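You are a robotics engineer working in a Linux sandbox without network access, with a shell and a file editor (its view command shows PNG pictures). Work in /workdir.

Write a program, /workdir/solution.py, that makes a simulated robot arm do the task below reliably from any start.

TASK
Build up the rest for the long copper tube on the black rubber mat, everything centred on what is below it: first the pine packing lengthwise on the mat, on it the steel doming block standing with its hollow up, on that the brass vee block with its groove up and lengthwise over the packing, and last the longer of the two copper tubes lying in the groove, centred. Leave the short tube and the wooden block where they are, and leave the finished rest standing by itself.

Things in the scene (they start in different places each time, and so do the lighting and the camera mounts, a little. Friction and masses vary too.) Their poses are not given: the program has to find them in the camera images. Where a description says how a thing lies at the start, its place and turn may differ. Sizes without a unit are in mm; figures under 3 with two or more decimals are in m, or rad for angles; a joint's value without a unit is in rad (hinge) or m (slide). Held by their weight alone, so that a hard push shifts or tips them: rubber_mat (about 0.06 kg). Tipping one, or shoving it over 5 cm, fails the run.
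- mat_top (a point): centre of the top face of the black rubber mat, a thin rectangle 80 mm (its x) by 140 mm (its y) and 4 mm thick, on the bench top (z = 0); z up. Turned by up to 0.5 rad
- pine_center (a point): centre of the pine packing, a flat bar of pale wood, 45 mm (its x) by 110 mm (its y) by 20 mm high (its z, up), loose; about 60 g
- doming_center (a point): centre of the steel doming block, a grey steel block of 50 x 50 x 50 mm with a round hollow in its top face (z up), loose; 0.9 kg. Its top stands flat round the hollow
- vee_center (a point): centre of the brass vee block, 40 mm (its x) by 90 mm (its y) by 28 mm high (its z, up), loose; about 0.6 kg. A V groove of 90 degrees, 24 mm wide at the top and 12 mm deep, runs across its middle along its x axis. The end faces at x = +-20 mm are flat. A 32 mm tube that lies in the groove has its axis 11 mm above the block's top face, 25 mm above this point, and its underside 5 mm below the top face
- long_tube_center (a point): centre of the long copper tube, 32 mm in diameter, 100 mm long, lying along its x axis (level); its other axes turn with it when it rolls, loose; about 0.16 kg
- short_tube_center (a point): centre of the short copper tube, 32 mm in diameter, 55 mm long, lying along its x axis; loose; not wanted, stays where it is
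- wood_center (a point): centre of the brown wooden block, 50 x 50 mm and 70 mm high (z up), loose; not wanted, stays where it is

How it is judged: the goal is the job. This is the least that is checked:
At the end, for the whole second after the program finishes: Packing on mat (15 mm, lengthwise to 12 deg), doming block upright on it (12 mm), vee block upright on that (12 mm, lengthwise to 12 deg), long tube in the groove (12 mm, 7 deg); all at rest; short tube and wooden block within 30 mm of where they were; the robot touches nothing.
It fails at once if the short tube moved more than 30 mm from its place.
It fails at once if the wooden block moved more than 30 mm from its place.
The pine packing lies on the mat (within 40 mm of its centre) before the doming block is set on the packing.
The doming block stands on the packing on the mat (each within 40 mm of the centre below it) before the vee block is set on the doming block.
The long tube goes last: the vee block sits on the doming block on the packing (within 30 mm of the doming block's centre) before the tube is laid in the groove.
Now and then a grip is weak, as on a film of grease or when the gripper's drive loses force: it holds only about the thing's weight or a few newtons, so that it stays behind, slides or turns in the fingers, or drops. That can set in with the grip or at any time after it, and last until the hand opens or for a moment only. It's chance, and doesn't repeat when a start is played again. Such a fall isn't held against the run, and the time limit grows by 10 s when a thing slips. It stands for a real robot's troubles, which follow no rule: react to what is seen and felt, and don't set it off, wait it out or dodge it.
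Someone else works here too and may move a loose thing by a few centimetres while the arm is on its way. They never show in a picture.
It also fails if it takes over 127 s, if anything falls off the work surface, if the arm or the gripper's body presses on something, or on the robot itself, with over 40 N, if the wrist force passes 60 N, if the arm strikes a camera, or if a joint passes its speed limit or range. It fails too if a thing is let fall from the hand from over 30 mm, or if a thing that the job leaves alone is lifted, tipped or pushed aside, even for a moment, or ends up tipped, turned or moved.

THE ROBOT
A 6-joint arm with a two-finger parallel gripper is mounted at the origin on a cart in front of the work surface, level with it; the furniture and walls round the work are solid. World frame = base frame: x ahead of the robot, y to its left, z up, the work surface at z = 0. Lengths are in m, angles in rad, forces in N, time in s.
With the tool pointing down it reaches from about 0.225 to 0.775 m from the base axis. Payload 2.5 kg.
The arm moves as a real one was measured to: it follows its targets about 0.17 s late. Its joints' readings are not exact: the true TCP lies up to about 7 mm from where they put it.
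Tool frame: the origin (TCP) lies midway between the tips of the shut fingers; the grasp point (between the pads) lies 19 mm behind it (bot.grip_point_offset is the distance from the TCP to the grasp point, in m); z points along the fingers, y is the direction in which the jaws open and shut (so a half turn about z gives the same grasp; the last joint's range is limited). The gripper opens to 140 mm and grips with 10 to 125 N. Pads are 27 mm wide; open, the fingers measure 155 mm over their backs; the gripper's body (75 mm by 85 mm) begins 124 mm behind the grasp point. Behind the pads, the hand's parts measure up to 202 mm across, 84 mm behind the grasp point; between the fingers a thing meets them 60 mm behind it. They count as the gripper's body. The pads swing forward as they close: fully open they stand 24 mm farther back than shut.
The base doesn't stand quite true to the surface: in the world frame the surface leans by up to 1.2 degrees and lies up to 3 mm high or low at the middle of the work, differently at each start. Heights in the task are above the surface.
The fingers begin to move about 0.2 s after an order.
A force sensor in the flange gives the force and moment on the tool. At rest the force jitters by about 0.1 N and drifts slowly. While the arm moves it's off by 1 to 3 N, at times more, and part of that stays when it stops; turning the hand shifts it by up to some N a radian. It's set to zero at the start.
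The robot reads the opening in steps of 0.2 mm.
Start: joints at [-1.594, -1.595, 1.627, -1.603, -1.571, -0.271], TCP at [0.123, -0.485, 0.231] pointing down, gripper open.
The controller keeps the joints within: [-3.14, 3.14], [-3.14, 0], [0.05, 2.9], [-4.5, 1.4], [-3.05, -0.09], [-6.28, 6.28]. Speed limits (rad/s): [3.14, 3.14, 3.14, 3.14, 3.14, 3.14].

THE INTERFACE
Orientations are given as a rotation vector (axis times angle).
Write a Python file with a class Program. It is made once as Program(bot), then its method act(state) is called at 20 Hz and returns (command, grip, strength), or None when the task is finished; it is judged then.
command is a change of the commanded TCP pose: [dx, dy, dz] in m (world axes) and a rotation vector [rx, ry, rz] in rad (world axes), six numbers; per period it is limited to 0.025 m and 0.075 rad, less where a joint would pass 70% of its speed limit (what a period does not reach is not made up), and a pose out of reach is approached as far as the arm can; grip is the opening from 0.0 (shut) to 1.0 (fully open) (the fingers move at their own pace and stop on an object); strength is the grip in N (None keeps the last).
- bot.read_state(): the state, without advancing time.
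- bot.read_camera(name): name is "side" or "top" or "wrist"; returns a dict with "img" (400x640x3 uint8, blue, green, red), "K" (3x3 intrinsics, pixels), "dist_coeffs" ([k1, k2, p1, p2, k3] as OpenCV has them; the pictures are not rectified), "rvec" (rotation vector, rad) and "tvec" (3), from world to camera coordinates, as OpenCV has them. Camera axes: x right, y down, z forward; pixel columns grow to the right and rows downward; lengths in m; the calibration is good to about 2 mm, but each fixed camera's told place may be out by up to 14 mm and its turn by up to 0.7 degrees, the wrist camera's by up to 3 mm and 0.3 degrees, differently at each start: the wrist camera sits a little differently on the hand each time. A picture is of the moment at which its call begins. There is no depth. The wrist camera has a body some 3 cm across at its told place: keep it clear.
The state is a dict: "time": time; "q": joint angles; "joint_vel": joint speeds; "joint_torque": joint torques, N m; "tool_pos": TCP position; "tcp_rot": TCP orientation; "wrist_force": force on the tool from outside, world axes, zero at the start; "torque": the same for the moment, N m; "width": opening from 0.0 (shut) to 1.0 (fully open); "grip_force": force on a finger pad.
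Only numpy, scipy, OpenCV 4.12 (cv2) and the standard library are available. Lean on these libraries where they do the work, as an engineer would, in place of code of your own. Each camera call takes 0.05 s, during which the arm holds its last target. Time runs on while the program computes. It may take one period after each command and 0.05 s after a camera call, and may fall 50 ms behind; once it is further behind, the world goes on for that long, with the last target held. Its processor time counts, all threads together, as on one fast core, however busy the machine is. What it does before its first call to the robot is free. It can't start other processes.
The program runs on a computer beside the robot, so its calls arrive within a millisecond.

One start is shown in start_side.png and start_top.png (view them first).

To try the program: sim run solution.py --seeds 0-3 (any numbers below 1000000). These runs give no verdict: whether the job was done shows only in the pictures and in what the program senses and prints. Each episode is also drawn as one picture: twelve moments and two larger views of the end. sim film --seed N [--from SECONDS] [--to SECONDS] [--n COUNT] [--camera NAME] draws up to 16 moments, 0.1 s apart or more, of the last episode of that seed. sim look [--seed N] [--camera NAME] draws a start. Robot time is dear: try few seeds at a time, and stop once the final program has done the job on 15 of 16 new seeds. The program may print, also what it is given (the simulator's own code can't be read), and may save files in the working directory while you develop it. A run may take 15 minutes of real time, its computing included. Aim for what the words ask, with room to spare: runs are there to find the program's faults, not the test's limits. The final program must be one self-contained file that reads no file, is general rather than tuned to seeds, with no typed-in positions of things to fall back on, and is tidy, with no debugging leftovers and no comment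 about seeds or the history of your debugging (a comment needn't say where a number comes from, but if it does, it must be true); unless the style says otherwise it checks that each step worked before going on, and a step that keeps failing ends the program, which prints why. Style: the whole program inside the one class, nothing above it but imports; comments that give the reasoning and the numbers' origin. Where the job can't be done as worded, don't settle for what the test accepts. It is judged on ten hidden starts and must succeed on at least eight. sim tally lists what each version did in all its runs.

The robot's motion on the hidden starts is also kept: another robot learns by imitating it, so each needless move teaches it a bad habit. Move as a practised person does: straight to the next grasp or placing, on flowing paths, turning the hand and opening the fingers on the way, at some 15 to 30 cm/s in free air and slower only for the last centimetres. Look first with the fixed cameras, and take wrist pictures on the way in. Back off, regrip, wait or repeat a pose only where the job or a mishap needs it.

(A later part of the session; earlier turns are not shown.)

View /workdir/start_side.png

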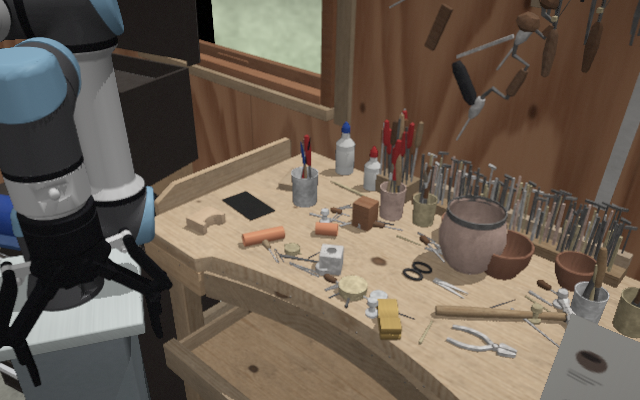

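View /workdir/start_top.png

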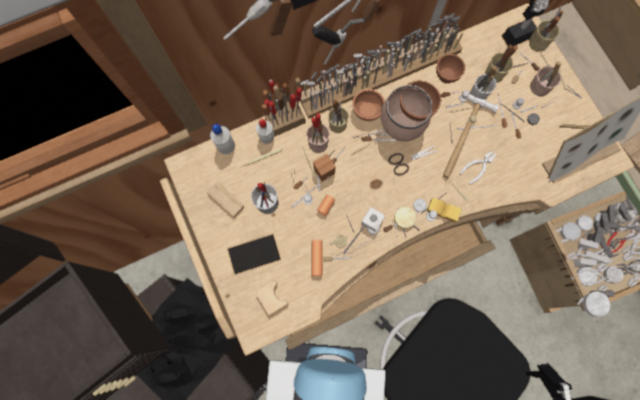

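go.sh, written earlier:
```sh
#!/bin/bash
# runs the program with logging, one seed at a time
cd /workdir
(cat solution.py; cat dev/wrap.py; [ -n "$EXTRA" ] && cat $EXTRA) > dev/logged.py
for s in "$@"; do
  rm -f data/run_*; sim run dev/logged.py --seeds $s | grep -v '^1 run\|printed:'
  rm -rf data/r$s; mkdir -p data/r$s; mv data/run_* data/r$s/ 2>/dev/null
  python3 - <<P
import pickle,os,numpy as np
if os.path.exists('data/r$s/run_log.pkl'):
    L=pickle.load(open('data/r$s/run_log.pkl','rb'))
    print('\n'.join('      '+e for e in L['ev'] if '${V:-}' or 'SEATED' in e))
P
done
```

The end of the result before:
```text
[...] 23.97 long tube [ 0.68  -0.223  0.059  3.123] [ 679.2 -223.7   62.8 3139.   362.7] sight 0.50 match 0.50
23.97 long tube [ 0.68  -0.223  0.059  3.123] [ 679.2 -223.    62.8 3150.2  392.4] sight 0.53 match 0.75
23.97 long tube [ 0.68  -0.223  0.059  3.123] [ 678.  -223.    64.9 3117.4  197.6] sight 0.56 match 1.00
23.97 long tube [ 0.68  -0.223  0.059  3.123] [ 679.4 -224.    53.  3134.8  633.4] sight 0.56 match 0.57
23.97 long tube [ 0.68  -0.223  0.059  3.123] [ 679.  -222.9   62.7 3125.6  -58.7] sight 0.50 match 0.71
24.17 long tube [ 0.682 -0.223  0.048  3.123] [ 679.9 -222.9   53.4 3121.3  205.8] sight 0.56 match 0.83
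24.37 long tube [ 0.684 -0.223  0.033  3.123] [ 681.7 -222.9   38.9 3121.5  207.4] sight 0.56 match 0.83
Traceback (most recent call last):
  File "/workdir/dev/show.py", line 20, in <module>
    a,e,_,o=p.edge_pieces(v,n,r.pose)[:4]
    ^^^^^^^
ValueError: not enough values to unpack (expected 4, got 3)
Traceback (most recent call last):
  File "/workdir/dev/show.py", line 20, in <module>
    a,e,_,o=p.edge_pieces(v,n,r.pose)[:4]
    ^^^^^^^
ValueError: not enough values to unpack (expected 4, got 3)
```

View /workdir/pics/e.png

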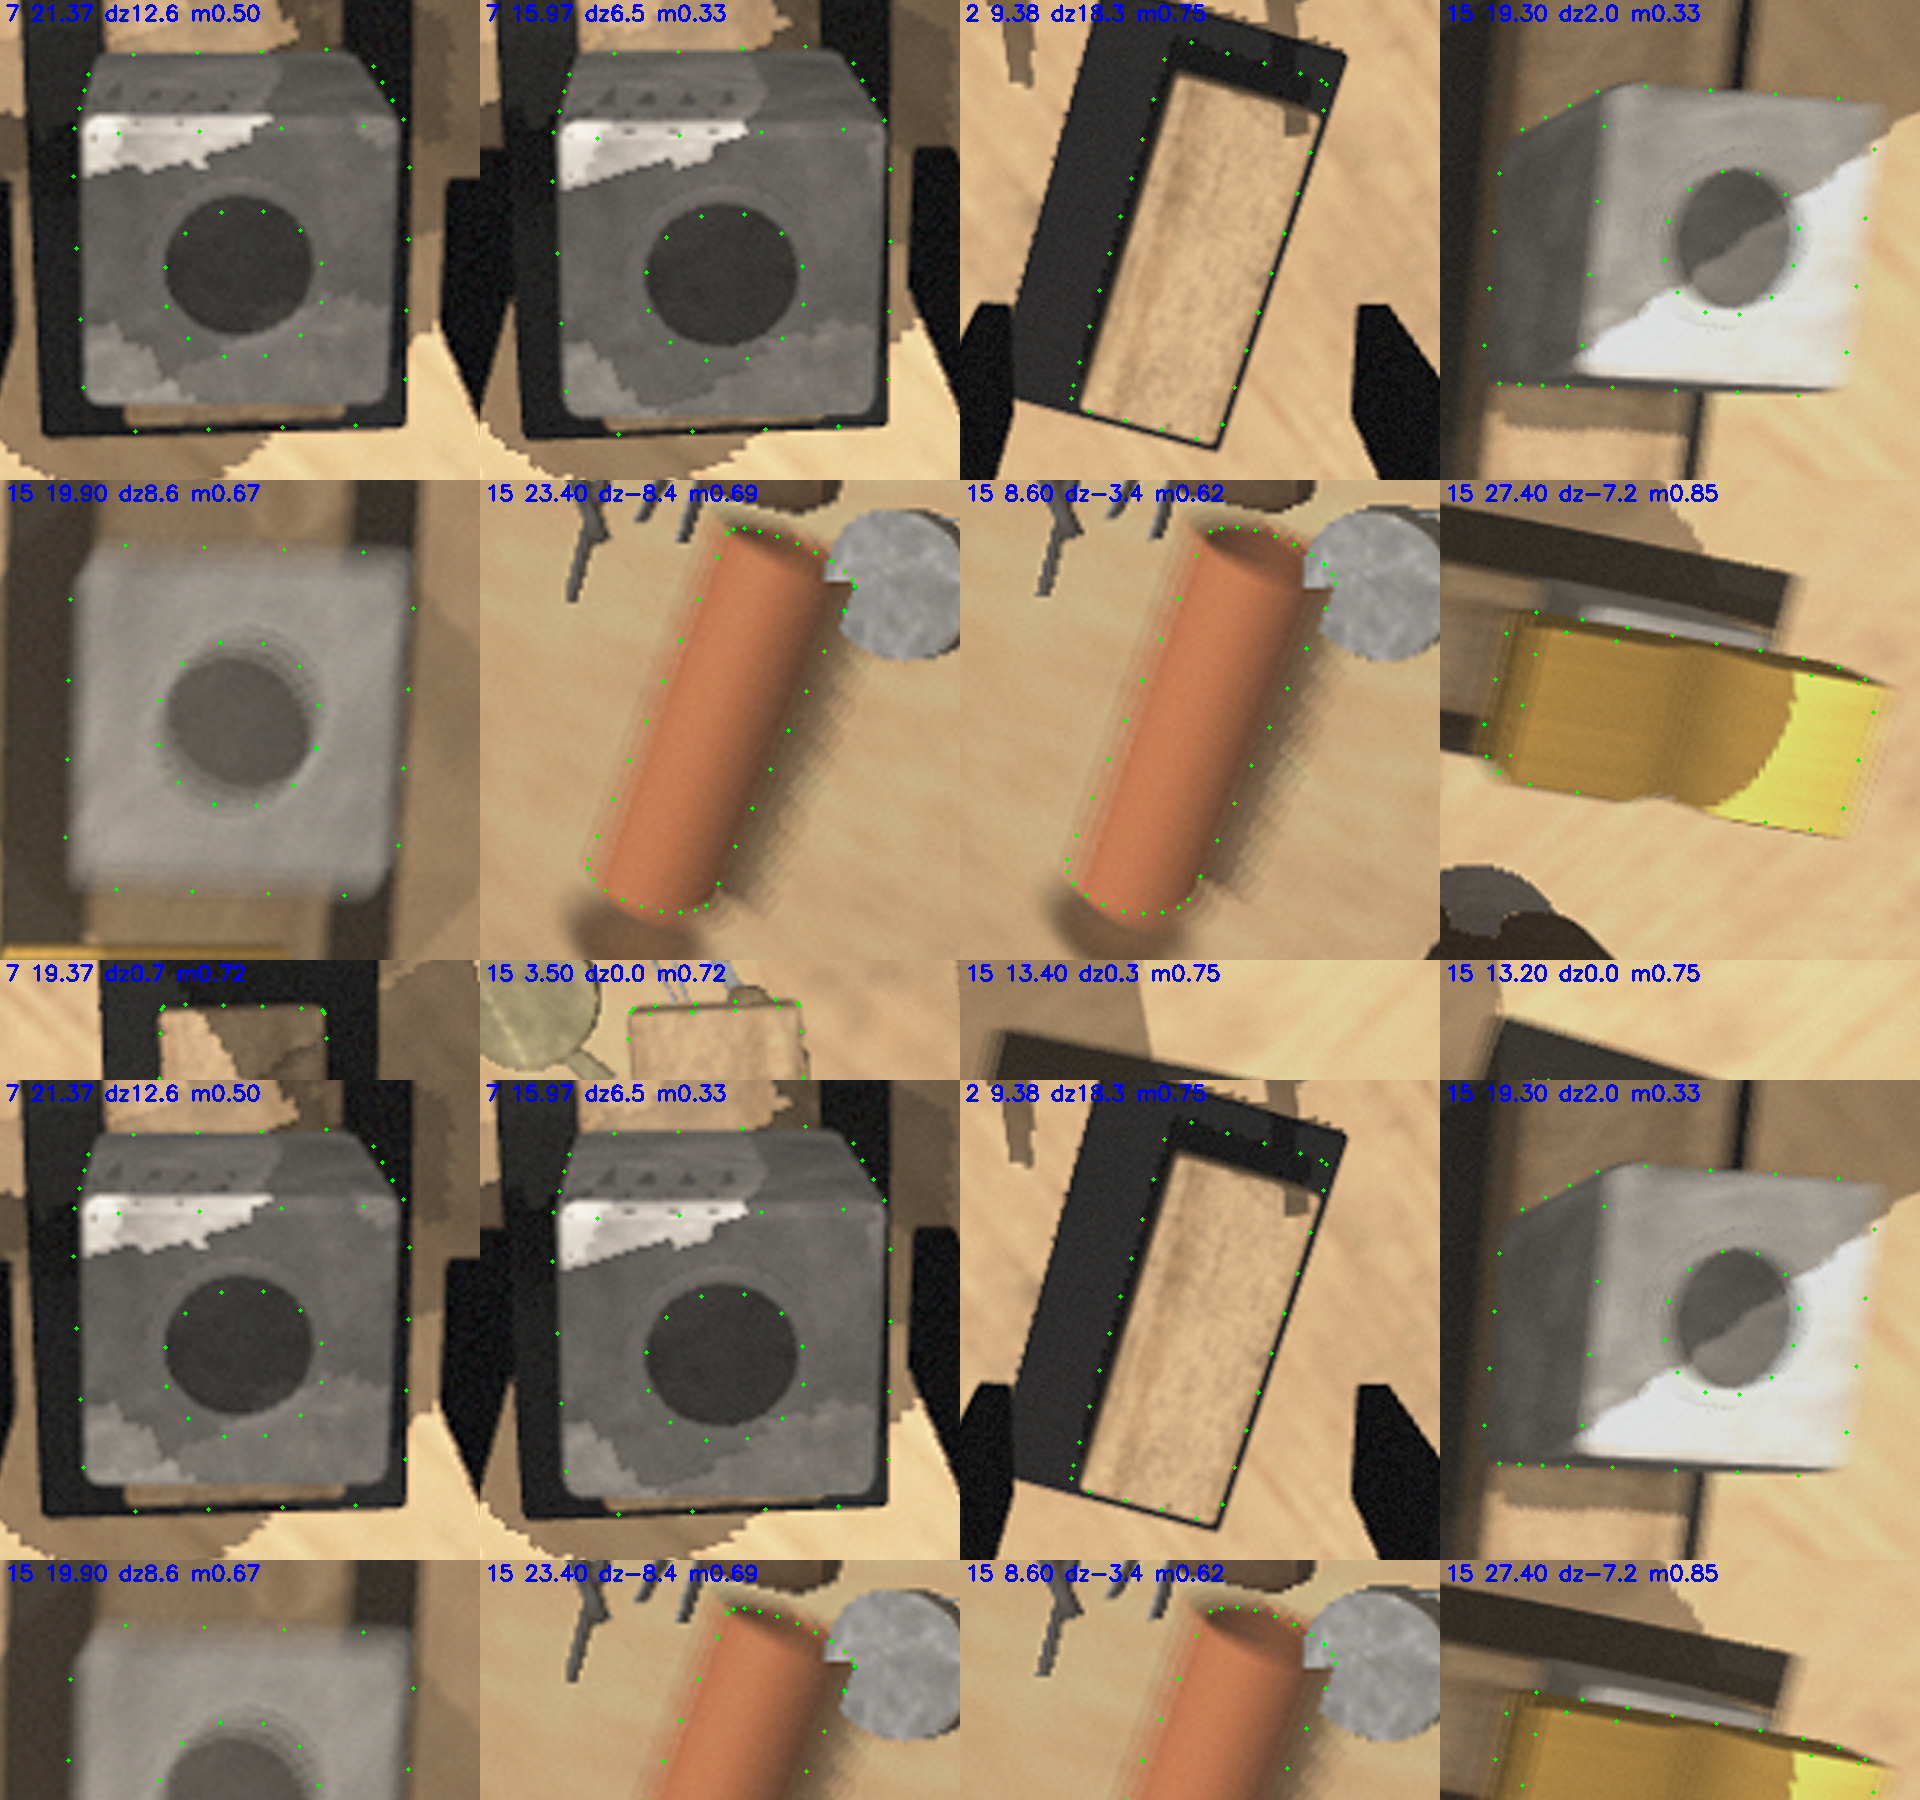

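```bash
cd /workdir; sed -i 's/a,e,_,o=p.edge_pieces(v,n,r.pose)\[:4\]/a,e=p.edge_pieces(v,n,r.pose)[:2]/' dev/show.py; python3 dev/show.py 9 33.4 34.4 s | cut -c1-130; python3 - <<'E'
import sys; sys.argv+=['']*4
exec(open('dev/show.py').read().split("if __name__=='__main__':\n    s=")[0])
p=Program(None)
for s,t0,t1,g in ((9,5.4,7,[.393,.231,.002,1.85]),(7,6.5,8.5,[.432,.262,.008,1.31]),(11,6.5,8,[.431,.243,0,1.1]),(15,4.8,7,[.5,.27,.006,1.1])):
    L,P=load(s)
    for v in P:
        if t0<v.time<t1:
            g=np.array(g); sc,q=p.search(v,'mat',g,.06,g[3]+np.arange(-4,5)*.12,.002); r=p.fit(v,'mat',g,p.SPREAD)
            col,fr,_=p.plan_view(v,g,.035,.002); c=col[fr>0]
            print(s,round(v.time,2),round(sc,2),((q-g)*1e3).round(),r and (round(r.in_sight,2),round(r.matched,2)),np.median(c,0).round(2) if len(c) else '')
E
python3 dev/show.py 9 5.4 7.3 p && echo ok
```

View /workdir/pics/c.png

```text
33.42 [600.3 -91.    6.9] [  600.3   -91.      5.1 -1857.9] w 44.3 g 15.7 [-0.9 -1.5 -1.1] [ 0.02 -0.02 -0.02] [-0.6  0.   4.   0.
33.48 [600.3 -91.    6.5] [  600.3   -91.      6.5 -1857.9] w 44.3 g 16.0 [-2.  -1.2  3.9] [ 0.18  0.37 -0.02] [-0.6  0.   4.   0.
33.52 [600.5 -91.1   6.5] [  600.3   -91.      6.5 -1857.9] w 44.3 g 16.6 [-3.2 -0.6 10.2] [ 0.38  0.92 -0.02] [-0.6  0.   4.   0.
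33.58 [600.6 -91.1   6.5] [  600.3   -91.      6.5 -1857.9] w 44.3 g 16.4 [-2.3 -0.7  7.1] [ 0.28  0.72 -0.02] [-0.6  0.   4.   0.
33.62 [600.6 -91.1   6.6] [  600.3   -91.      6.5 -1857.9] w 44.3 g 16.0 [-0.7 -1.4  3.3] [ 0.07  0.05 -0.02] [-0.6  0.   4.   0.
33.67 [600.6 -91.1   6.6] [  600.3   -91.      6.5 -1857.9] w 44.3 g 15.9 [ 0.1 -1.2  1.4] [-0.01 -0.17 -0.01] [-0.6  0.   4.   0.
33.73 [600.4 -91.    6.5] [  600.3   -91.      9.9 -1857.9] w 54.2 g 0.0 [-0.8 -1.3  0.4] [ 0.02 -0.03 -0.02] [-0.6  0.   4.   0. 
33.77 [600.3 -91.    6.5] [  600.3   -91.     16.7 -1857.9] w 64.1 g 0.0 [-0.7 -1.6  0.2] [ 0.02 -0.04 -0.  ] [-0.6  0.   4.   0. 
33.88 [600.2 -91.    8. ] [  600.3   -91.     22.7 -1857.9] w 65.0 g 0.0 [-0.7 -1.1 -0. ] [ 0.01 -0.05 -0.02] [-0.6  0.   4.   0. 
33.92 [600.1 -90.9   9.8] [  600.3   -91.     35.  -1857.9] w 65.0 g 0.0 [-0.6 -1.2 -0.9] [ 0.01 -0.02 -0.01] [-0.6  0.   4.   0. 
33.98 [600.1 -90.9  13.2] [  600.3   -91.     50.  -1857.9] w 65.0 g 0.0 [-1.2 -1.3 -1.4] [ 0.02 -0.03 -0.02] [-0.6  0.   4.   0. 
34.08 [600.4 -91.   24.8] [  600.3   -91.     60.  -1857.9] w 65.0 g 0.0 [-0.6 -1.   0.3] [ 0.   -0.06 -0.02] [-0.6  0.   4.   0. 
34.12 [600.2 -91.   31.4] [  600.3   -91.     75.  -1857.9] w 65.0 g 0.0 [-0.9 -1.6 -1.6] [ 0.02  0.   -0.01] [-0.6  0.   4.   0. 
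34.17 [600.3 -91.   39.8] [  600.8   -90.9    83.3 -1864.2] w 65.0 g 0.0 [-0.7 -1.  -1.1] [ 0.   -0.02 -0.01] [-0.6  0.   4.   0. 
34.27 [600.8 -91.2  59.8] [  600.8   -90.9    59.8 -1864.2] w 65.0 g 0.0 [-0.3 -1.3  1.3] [-0.   -0.05 -0.02] [-0.6  0.   4.   0. 
9 5.47 0.5 [  12.  -59.    0. -480.] None 
9 5.67 0.55 [ 10. -35.   0.   0.] None [-1.03 -0.08 -0.16]
9 5.88 0.6 [-0.  2.  0.  0.] (np.float64(0.21), np.float64(1.0)) [-1.02 -0.08 -0.17]
9 6.08 0.51 [-2.  1.  0.  0.] (np.float64(0.16), np.float64(1.0)) 
9 6.28 0.49 [-60.  35.   0. 480.] None [-0.85 -0.06 -0.11]
9 6.47 0.49 [-2.  1.  0.  0.] (np.float64(0.32), np.float64(1.0)) [-0.88 -0.07 -0.11]
9 6.67 0.49 [-0.  2.  0.  0.] (np.float64(0.32), np.float64(1.0)) [-0.88 -0.06 -0.12]
9 6.88 0.49 [-0.  2.  0.  0.] (np.float64(0.32), np.float64(1.0)) [-0.89 -0.07 -0.12]
7 6.52 0.95 [-0.  0.  0.  0.] (np.float64(0.89), np.float64(1.0)) [-1.37 -0.09 -0.23]
7 6.72 0.96 [0. 2. 0. 0.] (np.float64(0.97), np.float64(1.0)) [-1.42 -0.1  -0.24]
7 6.92 0.87 [-0.  0.  0.  0.] (np.float64(0.63), np.float64(1.0)) [-1.68 -0.08 -0.25]
7 7.12 0.74 [-0.  0.  0.  0.] (np.float64(0.53), np.float64(1.0)) [-1.72 -0.09 -0.25]
7 7.32 0.61 [-0.  0.  0.  0.] (np.float64(0.42), np.float64(1.0)) [-1.76 -0.14 -0.25]
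7 7.52 0.58 [-0.  0.  0.  0.] (np.float64(0.45), np.float64(1.0)) [-1.39 -0.11 -0.24]
11 6.57 0.52 [1. 2. 0. 0.] None 
11 6.77 0.52 [-0.  1.  0.  0.] (np.float64(0.26), np.float64(1.0)) [-0.4  -0.02 -0.05]
11 6.97 0.55 [-1. -1.  0.  0.] (np.float64(0.45), np.float64(1.0)) [-1.15 -0.13 -0.23]
11 7.17 0.56 [-1. -1.  0.  0.] (np.float64(0.45), np.float64(1.0)) [-1.16 -0.13 -0.23]
15 4.91 0.54 [-1. -1.  0.  0.] None 
15 5.11 0.61 [-27. -47.   0.   0.] None [-1.21 -0.1  -0.18]
15 5.31 0.66 [  -5.    2.    0. -240.] None [-1.24 -0.11 -0.18]
15 5.51 0.56 [-2.  1.  0.  0.] None 
15 5.71 0.51 [-0.  1.  0.  0.] None 
15 5.91 0.56 [-1. -1.  0.  0.] (np.float64(0.45), np.float64(1.0)) [-0.96  0.   -0.08]
15 6.11 0.58 [-2. -3.  0.  0.] (np.float64(0.45), np.float64(1.0)) [-0.96  0.01 -0.09]
ok
```

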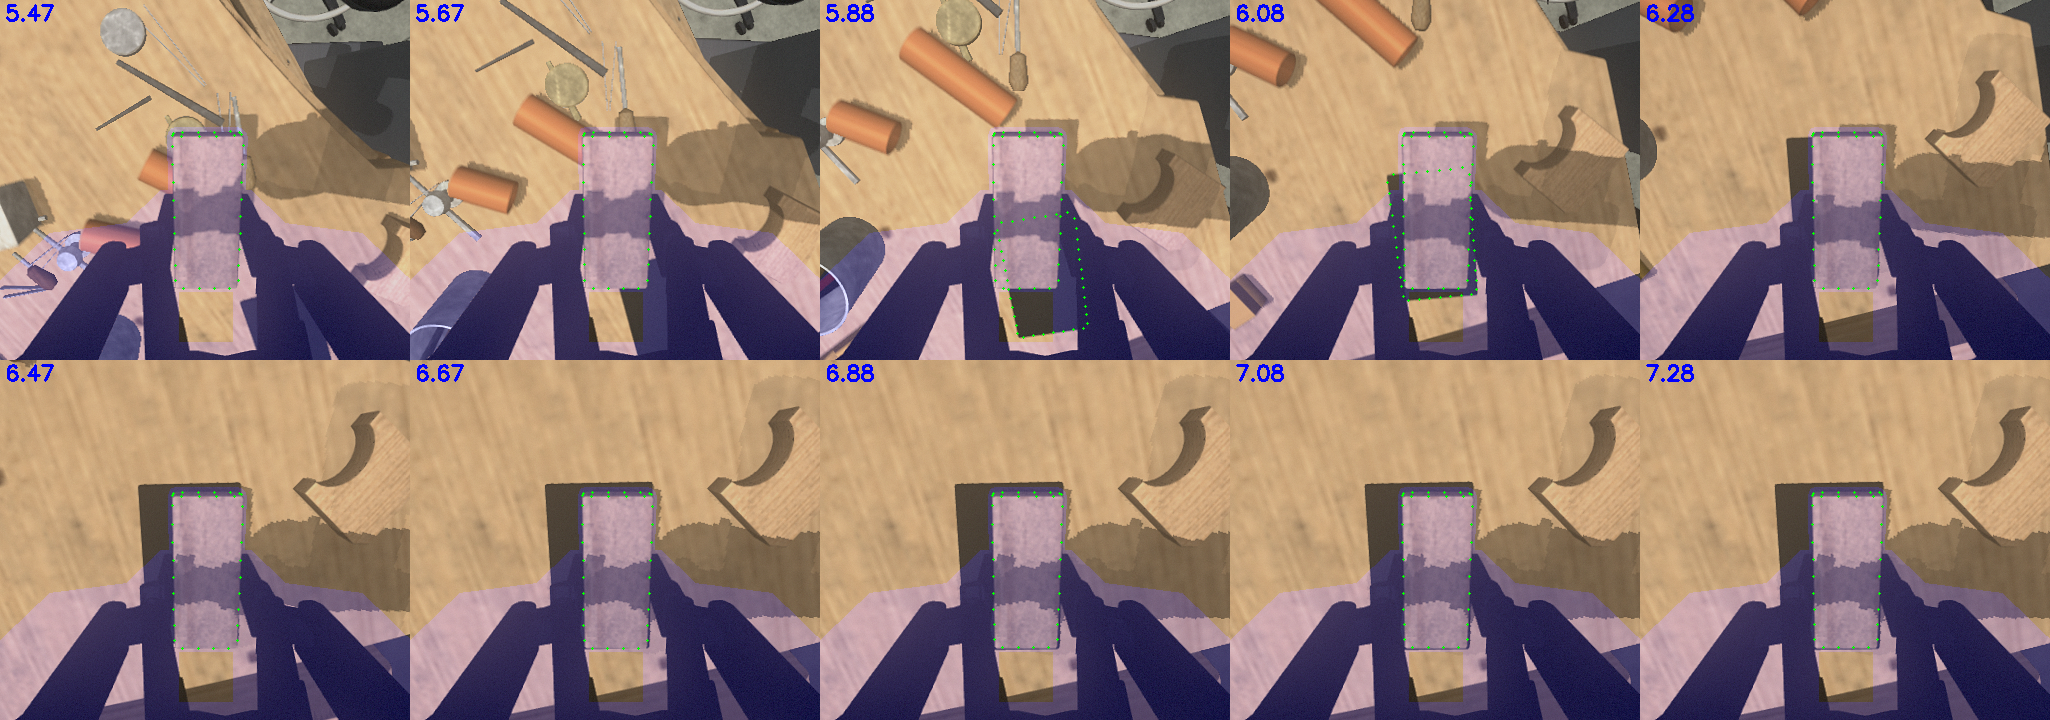

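```bash
cd /workdir; python3 - <<'E'
import sys; sys.path.insert(0,'dev')
from ed import rep
rep('''            # Glare lightens the mat for the top camera; the hand's shadow darkens the bench for the wrist's.
            return ramp(light, -0.5, -0.7) if view.camera == "top" else ramp(light, -0.75, -1.0)
''','''            # Glare lightens the mat; close up, the hand's shadow is as dark as that, but not as grey.
            grey = 1 if view.camera == "top" else np.maximum(ramp(yellow, -0.01, -0.06), ramp(light, -0.75, -1.0))
            return ramp(light, -0.5, -0.7) * grey
''')
rep('''        return self.fit(view, name, guess, self.SPREAD) if score > self.MIN_SCORE.get(name, 0.5) else None
''','''        # Much may be hidden, so the bar is low; the fit then shows whether it is the thing.
        return self.fit(view, name, guess, self.SPREAD) if score > 0.3 else None
''')
rep("enough = 0.3 if partly_hidden and not thing.sightings else 0.7","enough = 0.25 if partly_hidden and not thing.sightings else 0.7")
rep("best.in_sight < (0.3 if partly_hidden else 0.6)","best.in_sight < (0.25 if partly_hidden else 0.6)")
rep('''            if best.in_sight < 0.6:
                return
            self.forget''','''            if best.in_sight < 0.6 and self.uncertainty(name)[:2].max() < 0.002:
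                return
            self.forget''')
rep('''    def glance(self''','''    def uncertainty(self, name):
        """Standard errors of a thing's x, y and z."""
        return np.sqrt(np.diag(np.linalg.inv(self.things[name].information + np.diag(self.SPREAD ** -2))))[:3]

    def glance(self''')
rep('''            yield from self.set_down(name, lambda: self.seat(name), look,
                                     lambda: below.sightings > 0 and below.doubts < 3)
''','''            yield from self.set_down(name, seat, look,
                                     lambda: self.uncertainty(support)[:2].max() < 0.003 and below.doubts < 3)
''')
rep('''        def look(view):
            self.track(view, support, partly_hidden=True)
''','''        def seat():
            # The slow part of the descent begins higher if the support's height is not well known.
            return self.seat(name) + [0, 0, max(2 * self.uncertainty(support)[2] - 0.004, 0), 0]

        def look(view):
            self.track(view, support, partly_hidden=True)
            self.glance(view, support)
''')
rep("[np.zeros(2)] * (len(self.map_errors) == 2)","[np.zeros(2)] * (len(self.map_errors) < 3)")
rep("# The median, with no error as one vote, sets aside a thing that has been moved meanwhile.","# The median sets aside a thing that has been moved meanwhile; while votes are few, zero is one.")
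a=open('solution.py').read(); i=a.index("        view.blur, blur = 1.0"); j=a.index("    def held_pose")
rep(a[i:j],'''        view = SimpleNamespace(**{**vars(view), "blur": 1.0})  # it moves with the camera
        guess = self.held_pose(view.hand)
        spread = np.array([0.004, 0.002, 0.006, 0.05, 0.08])
        best, weight = self.fit(view, name, guess, spread), 0.4
        # A passing background can spoil one picture, so only a clear and lasting mismatch counts.
        self.unmatched = 0 if best and best.matched > 0.55 else self.unmatched + 1
        if self.unmatched >= 2:
            slips = ((0.008, 0), (0, 0), (0.003, 0.2), (0.003, -0.2), (0.003, 0.45), (0.003, -0.45))
            fits = [self.fit(view, name, np.r_[guess[:4] - [0, 0, drop, 0], tilt], spread) for drop, tilt in slips]
            best, weight = max((f for f in fits if f and f.matched > 0.85), key=lambda f: f.strength, default=None), 1.0
        if best and best.matched > 0.7:
            # The pads keep it centred and square, whatever else it does.
            x, _, z = self.to_world([0, 0, 0, -view.hand[3]], best.pose[:3] - view.hand[:3])
            self.in_hand += weight * ([x, 0, z, self.grip.turn, best.pose[4]] - self.in_hand)

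''')
rep('''            good = visible & (edges.strength[np.arange(len(index)), np.int32(np.round(index))] > 0.25)
''','''            strength = edges.strength[np.arange(len(index)), np.int32(np.round(index))]
            good = visible & (strength > 0.25)
''')
rep("in_sight=visible.mean(),\n","in_sight=visible.mean(), strength=np.mean(strength * hit),\n")
rep('''Returns the pose, its information matrix, the share of the edges that is in sight
        and the share of those that is matched; None if too little is in sight.''','''Returns the pose, its information matrix, the share of the edges that is in sight, the share
        of those that is matched and their strength; None if too little is in sight.''')
rep("(2.5 if self.climb > -0.015 else 6)","(2.5 if carrying and above < 0.0045 else 6)")
rep("(0.03 if carrying else 0)","(0.05 if carrying else 0)")
rep("(-0.028 if carrying else 0.0005)","(-0.045 if carrying else 0.0005)")
rep("            if progress > 0 or z > route.height - self.CORNER:","            if progress > 0 or z > (gate - 0.008 if route.length < 0.03 else route.height - self.CORNER):")
rep("cost += sum(0.5 * np.mean(","cost += sum(0.2 * np.mean(")
E
dev/go.sh 9 11 8 10 12 13
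```

```text
seed 9: ran (28.84 s, 0.54 s of it while the program computed)
  peaks (forces smoothed over 0.04 s; joint_speed as a share of its limit): {'wrist_N': 12.09, 'joint_speed': 0.45}; upsets: ['pine_packing was moved 22 mm at 2.9 s']
    The rest is built.
seed 9 drawn, picture: /workdir/pics/film_42_9.png
      8.69   SEATED packing [0.1, -0.1, -3.9, -0.7] touch -4.2
      15.74   SEATED doming block [-0.3, -0.1, -2.3, 1.6] touch -2.9
      21.59   SEATED vee block [-0.1, 0.3, -2.7, 0.5] touch -2.8
      27.54   SEATED long tube [0.4, -0.5, -2.1, -9.2] touch -1.7
seed 11: ran (29.0 s, 0.55 s of it while the program computed)
  peaks (forces smoothed over 0.04 s; joint_speed as a share of its limit): {'wrist_N': 10.98, 'joint_speed': 0.31}
    The rest is built.
seed 11 drawn, picture: /workdir/pics/film_43_11.png
      8.75   SEATED packing [-0.1, -0.4, -0.4, 0.5] touch -1.7
      14.60   SEATED doming block [-0.8, -0.2, 0.1, 7.5] touch -1.1
      20.15   SEATED vee block [-0.4, -0.3, -0.2, 1.3] touch -1.3
      27.70   SEATED long tube [-0.4, -0.6, -0.6, 2.9] touch 2.9
seed 8: ran (33.17 s, 0.78 s of it while the program computed)
  peaks (forces smoothed over 0.04 s; joint_speed as a share of its limit): {'wrist_N': 19.63, 'joint_speed': 0.35}; upsets: ['pine_packing was moved 16 mm at 2.6 s']
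    9.6 s: the packing is not where it was let go.
    17.7 s: the packing is not where it was.
    27.4 s: the packing is not where it was let go.
    31.9 s: the packing is not where it was let go.
    Stopped: the packing is not in place after 4 attempts.
seed 8 drawn, picture: /workdir/pics/film_44_8.png

seed 10: ran (28.01 s, 0.61 s of it while the program computed)
  peaks (forces smoothed over 0.04 s; joint_speed as a share of its limit): {'wrist_N': 10.8, 'joint_speed': 0.43}
    The rest is built.
seed 10 drawn, picture: /workdir/pics/film_45_10.png
      7.86   SEATED packing [-0.0, -0.0, -1.5, 1.2] touch -1.0
      13.86   SEATED doming block [0.0, 0.4, -0.6, 4.7] touch -2.2
      20.56   SEATED vee block [-0.1, -0.1, -0.6, 4.5] touch -0.4
      26.71   SEATED long tube [0.0, 0.3, -1.3, -0.5] touch -0.5
seed 12: ran (30.57 s, 0.57 s of it while the program computed)
  peaks (forces smoothed over 0.04 s; joint_speed as a share of its limit): {'wrist_N': 11.01, 'joint_speed': 0.37}
    The rest is built.
seed 12 drawn, picture: /workdir/pics/film_46_12.png
      9.82   SEATED packing [-0.2, -0.4, -1.2, -3.3] touch -0.9
      14.97   SEATED doming block [-1.0, -0.1, 1.0, 13.8] touch 0.2
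      21.57   SEATED vee block [-0.4, 0.1, 0.3, -2.0] touch 0.6
      29.27   SEATED long tube [-0.2, 0.0, 0.4, -1.5] touch -0.2
seed 13: ran (28.04 s, 0.64 s of it while the program computed)
  peaks (forces smoothed over 0.04 s; joint_speed as a share of its limit): {'wrist_N': 15.69, 'joint_speed': 0.43}; upsets: ['pine_packing was moved 32 mm at 3.0 s']
    The rest is built.
seed 13 drawn, picture: /workdir/pics/film_47_13.png
      9.74   SEATED packing [0.1, 0.0, -1.8, 2.0] touch -1.7
      15.49   SEATED doming block [-0.6, 0.1, -0.5, 2.2] touch -1.6
      21.44   SEATED vee block [-0.2, -0.2, 0.3, -3.0] touch 0.1
      26.74   SEATED long tube [-0.4, -0.2, 0.1, 2.3] touch 5.0
```

```bash
cd /workdir; python3 - <<'E'
import sys; sys.path.insert(0,'dev')
from lg import load
for s in (8,): print(s); print('\n'.join(e[:190] for e in load(s,False)[0]['ev']))
E
python3 dev/show.py 8 8 18 f | grep pack | head -70;python3 dev/show.py 13 23.5 26.8 f | grep 'long'; python3 dev/show.py 8 7.5 17 p && echo ok
```

View /workdir/pics/c.png

```text
8
0.00 fly None [122.6, -484.7, 231.2, -1323.0] [657.1, -284.2, 4.6, -2225.3] bow [-0.0, 0.0] h 0.115 len 0.57 cost 1.88 namespace(turn=0.0, span=0.045, play=0.03, cost=0.0)
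3.79   end touch False hand-goal [-0.2, -0.3, 10.0] goal [673.4, -262.8, 5.2, -2253.7] inhand 
4.14 fly packing [673.4, -262.8, 5.2, -2253.7] [474.0, 284.0, 20.6, -1309.0] bow [-47.0, -17.1] h 0.090 len 0.59 cost 0.93 namespace(turn=0.0, span=0.045, play=0.03, cost=0.0)
8.64   end touch True hand-goal [-0.0, -0.0, -2.3] goal [466.0, 282.5, 11.0, -1278.3] inhand [0.6, 0.0, 6.7, 0.0, 2.4]
13.64 fly None [466.0, 282.5, 250.0, 292.5] [521.4, 43.7, 4.6, -1178.1] bow [0.0, 0.0] h 0.115 len 0.41 cost 3.79 namespace(turn=0.0, span=0.045, play=0.014, cost=0.1)
22.12 fly None [521.4, 43.7, 250.0, 392.7] [463.5, 279.1, 2.8, 1863.6] bow [-24.3, -6.0] h 0.115 len 0.41 cost 1.08 namespace(turn=0.0, span=0.045, play=0.03, cost=0.0)
24.57   end touch False hand-goal [-0.1, -0.1, 11.2] goal [467.3, 277.9, 10.3, 1862.3] inhand 
24.93 fly packing [467.3, 277.9, 10.3, 1862.3] [465.6, 280.0, 8.0, 1863.8] bow [-0.0, -0.0] h 0.090 len 0.00 cost 0.27 namespace(turn=0.0, span=0.045, play=0.03, cost=0.0)
26.48   end touch True hand-goal [-0.0, -0.0, -1.2] goal [466.4, 279.4, 11.8, 1859.7] inhand [0.0, 0.0, 4.7, 0.0, 8.0]
28.02 fly None [466.4, 279.4, 130.0, 1859.7] [467.2, 278.7, 10.1, 1857.3] bow [0.0, 0.0] h 0.115 len 0.00 cost 0.62 namespace(turn=0.0, span=0.045, play=0.03, cost=0.0)
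28.98   end touch False hand-goal [0.2, -0.2, 11.3] goal [466.5, 279.2, 9.7, 1857.7] inhand 
29.32 fly packing [466.5, 279.2, 9.7, 1857.7] [466.8, 279.4, 12.3, 1863.3] bow [-0.0, 0.0] h 0.090 len 0.00 cost 0.27 namespace(turn=0.0, span=0.045, play=0.03, cost=0.0)
30.98   end touch True hand-goal [-0.0, -0.0, -2.6] goal [466.7, 279.3, 12.6, 1863.1] inhand [0.2, 0.0, 5.4, 0.0, 11.1]
10.24 packing [ 0.466  0.283  0.128 -1.278] [ 552.3  290.9   10.3 2413.8] sight 0.90 match 0.42
11.34 packing [ 0.466  0.283  0.249 -1.278] [ 271.8  107.1   12.1 2068.2] sight 1.00 match 0.42
11.34 packing [ 0.466  0.283  0.249 -1.278] [ 400.3  289.3   21.6 1866.6] sight 0.90 match 0.36
13.64 packing [0.466 0.282 0.25  0.287] [ 567.5  147.7   28.1 2258.8] sight 1.00 match 0.50
13.64 packing [0.466 0.282 0.25  0.287] [ 399.   274.8  -11.8 1842.9] sight 0.95 match 0.41
14.46 packing [0.475 0.246 0.231 0.064] [ 496.3   79.7    8.4 1805. ] sight 1.00 match 0.31
14.66 packing [ 0.482  0.215  0.215 -0.123] [ 512.8   52.7   18.8 2172.9] sight 1.00 match 0.33
14.86 packing [ 0.489  0.184  0.198 -0.315] [ 513.3   37.3   10.6 2089. ] sight 1.00 match 0.33
23.94 long tube [ 0.432 -0.023  0.012 -2.969] [  432.1   -23.     19.2 -2968.8   -15.3] sight 0.50 match 1.00
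24.14 long tube [ 0.431 -0.023  0.019 -2.969] [  431.5   -22.9    25.5 -2971.2   -17.6] sight 0.50 match 1.00
24.34 long tube [ 0.432 -0.023  0.045 -2.969] [  431.8   -22.9    52.1 -2969.2   -16.2] sight 0.50 match 1.00
24.54 long tube [ 0.432 -0.023  0.084 -2.97 ] [  432.2   -22.7    90.6 -2969.6   -18.5] sight 0.50 match 1.00
24.74 long tube [ 0.433 -0.012  0.12  -2.996] [  433.7   -11.9   126.7 -2995.7   -17.5] sight 0.50 match 1.00
24.94 long tube [ 0.438  0.021  0.137 -3.074] [  437.8    21.3   144.7 -3067.4   -14.7] sight 0.53 match 0.93
25.14 long tube [0.444 0.071 0.14  3.092] [ 443.9   70.8  147.2 3092.2  -11.9] sight 0.50 match 1.00
25.34 long tube [0.449 0.118 0.135 2.983] [ 449.3  118.4  142.2 2982.9  -18.5] sight 0.50 match 1.00
26.24 long tube [0.454 0.155 0.115 2.892] [ 453.3  155.   117.1 2894.8] sight 1.00 match 1.00
26.44 long tube [0.453 0.155 0.126 2.892] [ 453.4  155.   117.1 2894.6] sight 1.00 match 1.00
26.64 long tube [0.454 0.155 0.157 2.892] [ 453.4  155.   116.9 2894.6] sight 1.00 match 1.00
ok
```

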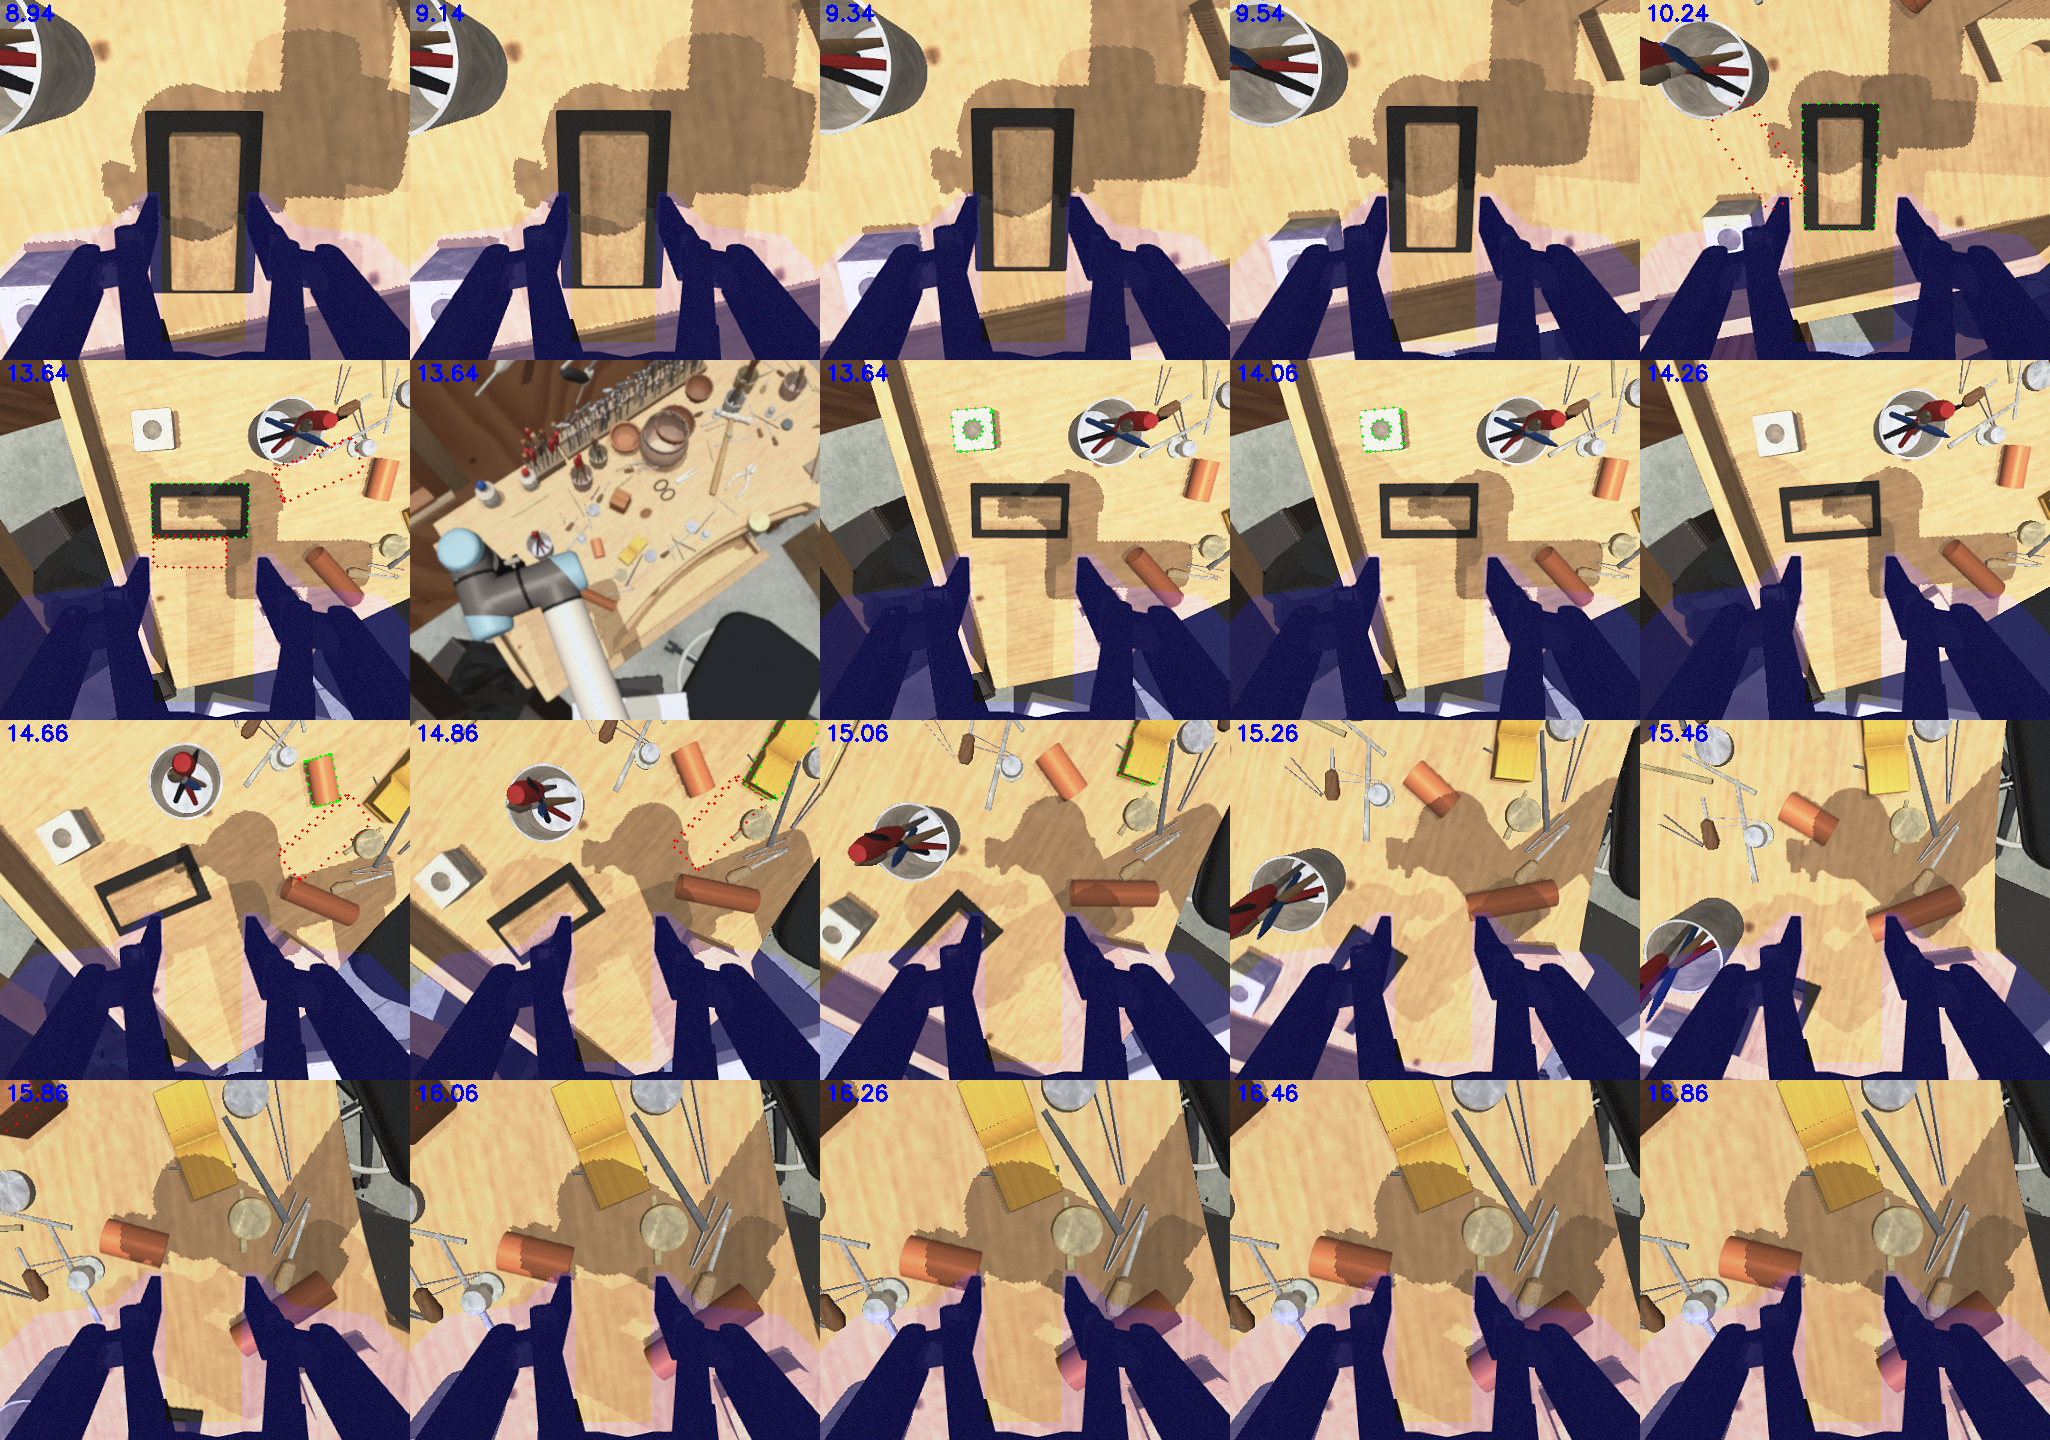

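```bash
cd /workdir; python3 dev/show.py 13 25.3 26.2 s | cut -c1-135; python3 dev/show.py 11 26.5 27.2 s | cut -c1-135; python3 - <<'E'
import sys; sys.argv+=['']*4
exec(open('dev/show.py').read().split("if __name__=='__main__':\n    s=")[0])
p=Program(None)
for s in (8,9,11,15,3,14,10):
    L,P=load(s)
    for cam in ('top','wrist'):
        px=np.vstack([v.img[::8,::8].reshape(-1,3) for v in (P[15:60:3] if cam=='wrist' else P[:1])]); c=p.colour(px); m=(abs(c[:,1]-.15)<.12)&(abs(c[:,2]-.27)<.15)
        print(s,cam,P[30 if cam=='wrist' else 0].bench.round(2),[(lo,int(100*k.sum()/m.sum()),*np.median(c[k,1:],0).astype(float).round(2).tolist()) for lo,hi in ((90,160),(160,220),(220,240),(240,250),(250,256)) if (k:=m&(px[:,2]>=lo)&(px[:,2]<hi)).sum()>5])
E
```

```text
25.34 [449.4 118.4 134.5] [  453.4   153.4   120.9 -3386.5] w 30.6 g 19.5 [ 4.   2.  -2.3] [ 0.09 -0.04  0.05] [ -0.1   0.    7.3   0. 
25.44 [451.3 136.1 128.6] [  453.7   155.1   119.3 -3390.5] w 30.6 g 19.5 [ 4.2  2.1 -2.2] [ 0.24 -0.05  0.06] [ -0.1   0.    7.3   0. 
25.49 [451.9 142.1 126.1] [  453.7   155.3   117.3 -3390.8] w 30.6 g 19.5 [ 4.3  1.6 -2.1] [ 0.14 -0.06  0.06] [ -0.1   0.    7.3   0. 
25.54 [452.5 146.9 123.7] [  453.7   155.3   116.8 -3390.8] w 30.6 g 19.5 [ 4.3  1.9 -2.8] [ 0.18 -0.06  0.06] [ -0.1   0.    7.3   0. 
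25.59 [452.9 150.3 121.5] [  453.7   155.3   115.9 -3390.8] w 30.6 g 19.5 [ 4.2  1.7 -2.4] [ 0.16 -0.07  0.06] [ -0.1   0.    7.3   0. 
25.64 [453.1 152.5 119.7] [  453.7   155.3   115.1 -3390.8] w 30.6 g 19.5 [ 4.1  1.2 -2.5] [ 0.12 -0.05  0.07] [ -0.1   0.    7.3   0. 
25.69 [453.3 153.7 118.2] [  453.7   155.3   114.5 -3390.8] w 30.6 g 19.5 [ 4.3  1.6 -2.4] [ 0.09 -0.03  0.06] [ -0.1   0.    7.3   0. 
25.74 [453.4 154.4 117.1] [  453.7   155.3   114.  -3390.8] w 30.6 g 19.3 [ 4.3  1.4 -1.9] [ 0.06 -0.05  0.07] [ -0.1   0.    7.3   0. 
25.79 [453.4 154.8 116.1] [  453.7   155.3   113.6 -3390.8] w 30.6 g 18.6 [ 4.   1.6 -1.9] [ 0.05 -0.04  0.08] [ -0.1   0.    7.3   0. 
25.84 [453.5 155.  115.3] [  453.7   155.3   113.1 -3390.8] w 30.6 g 18.0 [ 3.6  0.1 -0.7] [-0.42  0.04  0.1 ] [ -0.1   0.    7.3   0. 
25.89 [453.5 155.  114.7] [  453.7   155.3   114.7 -3390.8] w 30.6 g 17.9 [3.7 0.1 0.7] [-0.49  0.12  0.09] [ -0.1   0.    7.3   0.  -1
25.94 [453.7 155.  114.3] [  453.7   155.3   114.7 -3390.8] w 30.6 g 18.2 [3.8 0.1 2.6] [-0.59  0.2   0.1 ] [ -0.1   0.    7.3   0.  -1
25.99 [453.7 155.  114.1] [  453.7   155.3   114.7 -3390.8] w 30.6 g 18.2 [ 3.6 -0.   1.9] [-0.59  0.11  0.09] [ -0.1   0.    7.3   0. 
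26.04 [453.6 155.1 114.2] [  453.7   155.3   114.7 -3390.8] w 30.6 g 18.0 [ 4.1  0.2 -1.1] [-0.4  -0.02  0.08] [ -0.1   0.    7.3   0. 
26.09 [453.6 155.1 114.3] [  453.7   155.3   114.7 -3390.8] w 30.6 g 18.0 [ 4.   1.2 -1.4] [-0.2   0.    0.08] [ -0.1   0.    7.3   0. 
26.14 [453.6 155.2 114.5] [  453.7   155.3   116.2 -3390.8] w 40.5 g 0.0 [3.8 1.3 0.3] [ 0.03 -0.04  0.07] [ -0.1   0.    7.3   0.  -15
26.19 [453.7 155.3 114.6] [  453.7   155.3   121.8 -3390.8] w 51.0 g 0.0 [ 4.2  1.7 -0. ] [ 0.03 -0.05  0.07] [ -0.1   0.    7.3   0.  
26.50 [430.9 238.3 104.4] [  430.9   238.4   101.7 -3607. ] w 30.8 g 19.7 [-0.4  3.  -0.7] [ 0.   -0.05 -0.03] [ 2.9  0.  12.5  0.   0.
26.55 [430.9 238.3 103.6] [  430.9   238.4   101.3 -3607. ] w 30.8 g 19.7 [-1.   2.8 -1.5] [ 0.01 -0.04 -0.03] [ 2.9  0.  12.5  0.   0.
26.60 [430.8 238.3 102.9] [  430.9   238.4   100.8 -3607. ] w 30.8 g 19.7 [-0.8  2.8 -1.1] [ 0.   -0.05 -0.02] [ 2.9  0.  12.5  0.   0.
26.65 [430.8 238.3 102.3] [  430.9   238.4   100.4 -3607. ] w 30.8 g 19.7 [-0.4  2.6 -0.9] [ 0.01 -0.05 -0.02] [ 2.9  0.  12.5  0.   0.
26.70 [430.8 238.4 101.8] [  430.9   238.4    99.9 -3607. ] w 30.8 g 19.7 [-0.9  2.5 -1.1] [ 0.02 -0.04 -0.03] [ 2.9  0.  12.5  0.   0.
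26.75 [430.8 238.4 101.3] [  430.9   238.4    99.5 -3607. ] w 30.8 g 19.7 [-0.7  3.  -0.9] [ 0.   -0.04 -0.03] [ 2.9  0.  12.5  0.   0.
26.80 [430.9 238.4 100.8] [  430.9   238.4   100.8 -3607. ] w 30.8 g 22.1 [-1.1  2.7  3. ] [ 0.02 -0.   -0.03] [ 2.9  0.  12.5  0.   0.
26.85 [431.1 238.4 100.6] [  430.9   238.4   100.8 -3607. ] w 30.8 g 25.6 [-3.4  1.5  9.5] [-0.37  0.78 -0.04] [ 2.9  0.  12.5  0.   0.
26.90 [431.1 238.4 100.7] [  430.9   238.4   100.8 -3607. ] w 30.8 g 24.4 [-2.7  2.   7.4] [-0.17  0.59 -0.03] [ 2.9  0.  12.5  0.   0.
26.95 [431.1 238.4 100.8] [  430.9   238.4   100.8 -3607. ] w 30.8 g 22.8 [-2.   2.4  4.4] [-0.09  0.35 -0.02] [ 2.9  0.  12.5  0.   0.
27.00 [431.  238.4 100.8] [  430.9   238.4   100.8 -3607. ] w 30.8 g 21.9 [-1.2  2.6  2.7] [-0.02  0.16 -0.02] [ 2.9  0.  12.5  0.   0.
27.05 [431.  238.4 100.7] [  430.9   238.4   104.2 -3607. ] w 40.7 g 0.0 [-0.8  2.4  0.5] [ 0.   -0.03 -0.03] [ 2.9  0.  12.5  0.   0.8
27.10 [430.9 238.4 100.8] [  430.9   238.4   110.9 -3607. ] w 51.1 g 0.0 [-0.6  3.  -0. ] [ 0.02 -0.03 -0.02] [ 2.9  0.  12.5  0.   0.8
27.20 [430.9 238.4 102.3] [  430.9   238.4   116.9 -3607. ] w 52.0 g 0.0 [-0.5  2.5 -0.1] [ 0.02 -0.03 -0.02] [ 2.9  0.  12.5  0.   0.8
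8 top [5.32 0.1  0.23] [(90, 18, 0.19, 0.26), (160, 22, 0.13, 0.23), (220, 52, 0.11, 0.23)]
8 wrist [5.3  0.12 0.33] [(90, 16, 0.22, 0.29), (160, 14, 0.22, 0.31), (220, 48, 0.15, 0.33), (240, 17, 0.09, 0.31), (250, 0, 0.1, 0.32)]
9 top [5.32 0.13 0.2 ] [(90, 18, 0.17, 0.24), (160, 24, 0.14, 0.21), (220, 47, 0.13, 0.2)]
9 wrist [5.17 0.19 0.28] [(90, 17, 0.18, 0.26), (160, 60, 0.19, 0.28), (220, 4, 0.16, 0.28)]
11 top [5.24 0.13 0.2 ] [(90, 29, 0.17, 0.23), (160, 64, 0.14, 0.2), (220, 3, 0.13, 0.19)]
11 wrist [5.23 0.18 0.27] [(90, 24, 0.19, 0.25), (160, 50, 0.2, 0.27), (220, 19, 0.17, 0.27), (240, 0, 0.12, 0.26)]
15 top [5.32 0.1  0.2 ] [(90, 15, 0.17, 0.22), (160, 20, 0.13, 0.21), (220, 47, 0.1, 0.2)]
15 wrist [5.33 0.11 0.28] [(90, 19, 0.18, 0.26), (160, 50, 0.17, 0.28), (220, 9, 0.12, 0.28), (240, 0, 0.1, 0.29)]
3 top [5.25 0.13 0.19] [(90, 20, 0.17, 0.22), (160, 74, 0.13, 0.19), (220, 3, 0.14, 0.21)]
3 wrist [5.36 0.09 0.27] [(90, 23, 0.16, 0.25), (160, 7, 0.16, 0.27), (220, 54, 0.12, 0.28), (240, 12, 0.09, 0.26), (250, 0, 0.09, 0.28)]
14 top [5.25 0.14 0.21] [(90, 24, 0.18, 0.24), (160, 59, 0.14, 0.21), (220, 14, 0.14, 0.2)]
14 wrist [5.25 0.17 0.29] [(90, 29, 0.19, 0.25), (160, 17, 0.06, 0.16), (220, 29, 0.15, 0.29), (240, 10, 0.1, 0.28), (250, 0, 0.09, 0.27)]
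10 top [5.25 0.14 0.21] [(90, 20, 0.18, 0.23), (160, 64, 0.14, 0.21), (220, 11, 0.14, 0.2)]
10 wrist [5.22 0.18 0.31] [(90, 24, 0.19, 0.28), (160, 43, 0.2, 0.31), (220, 29, 0.17, 0.31), (240, 0, 0.11, 0.3)]
```

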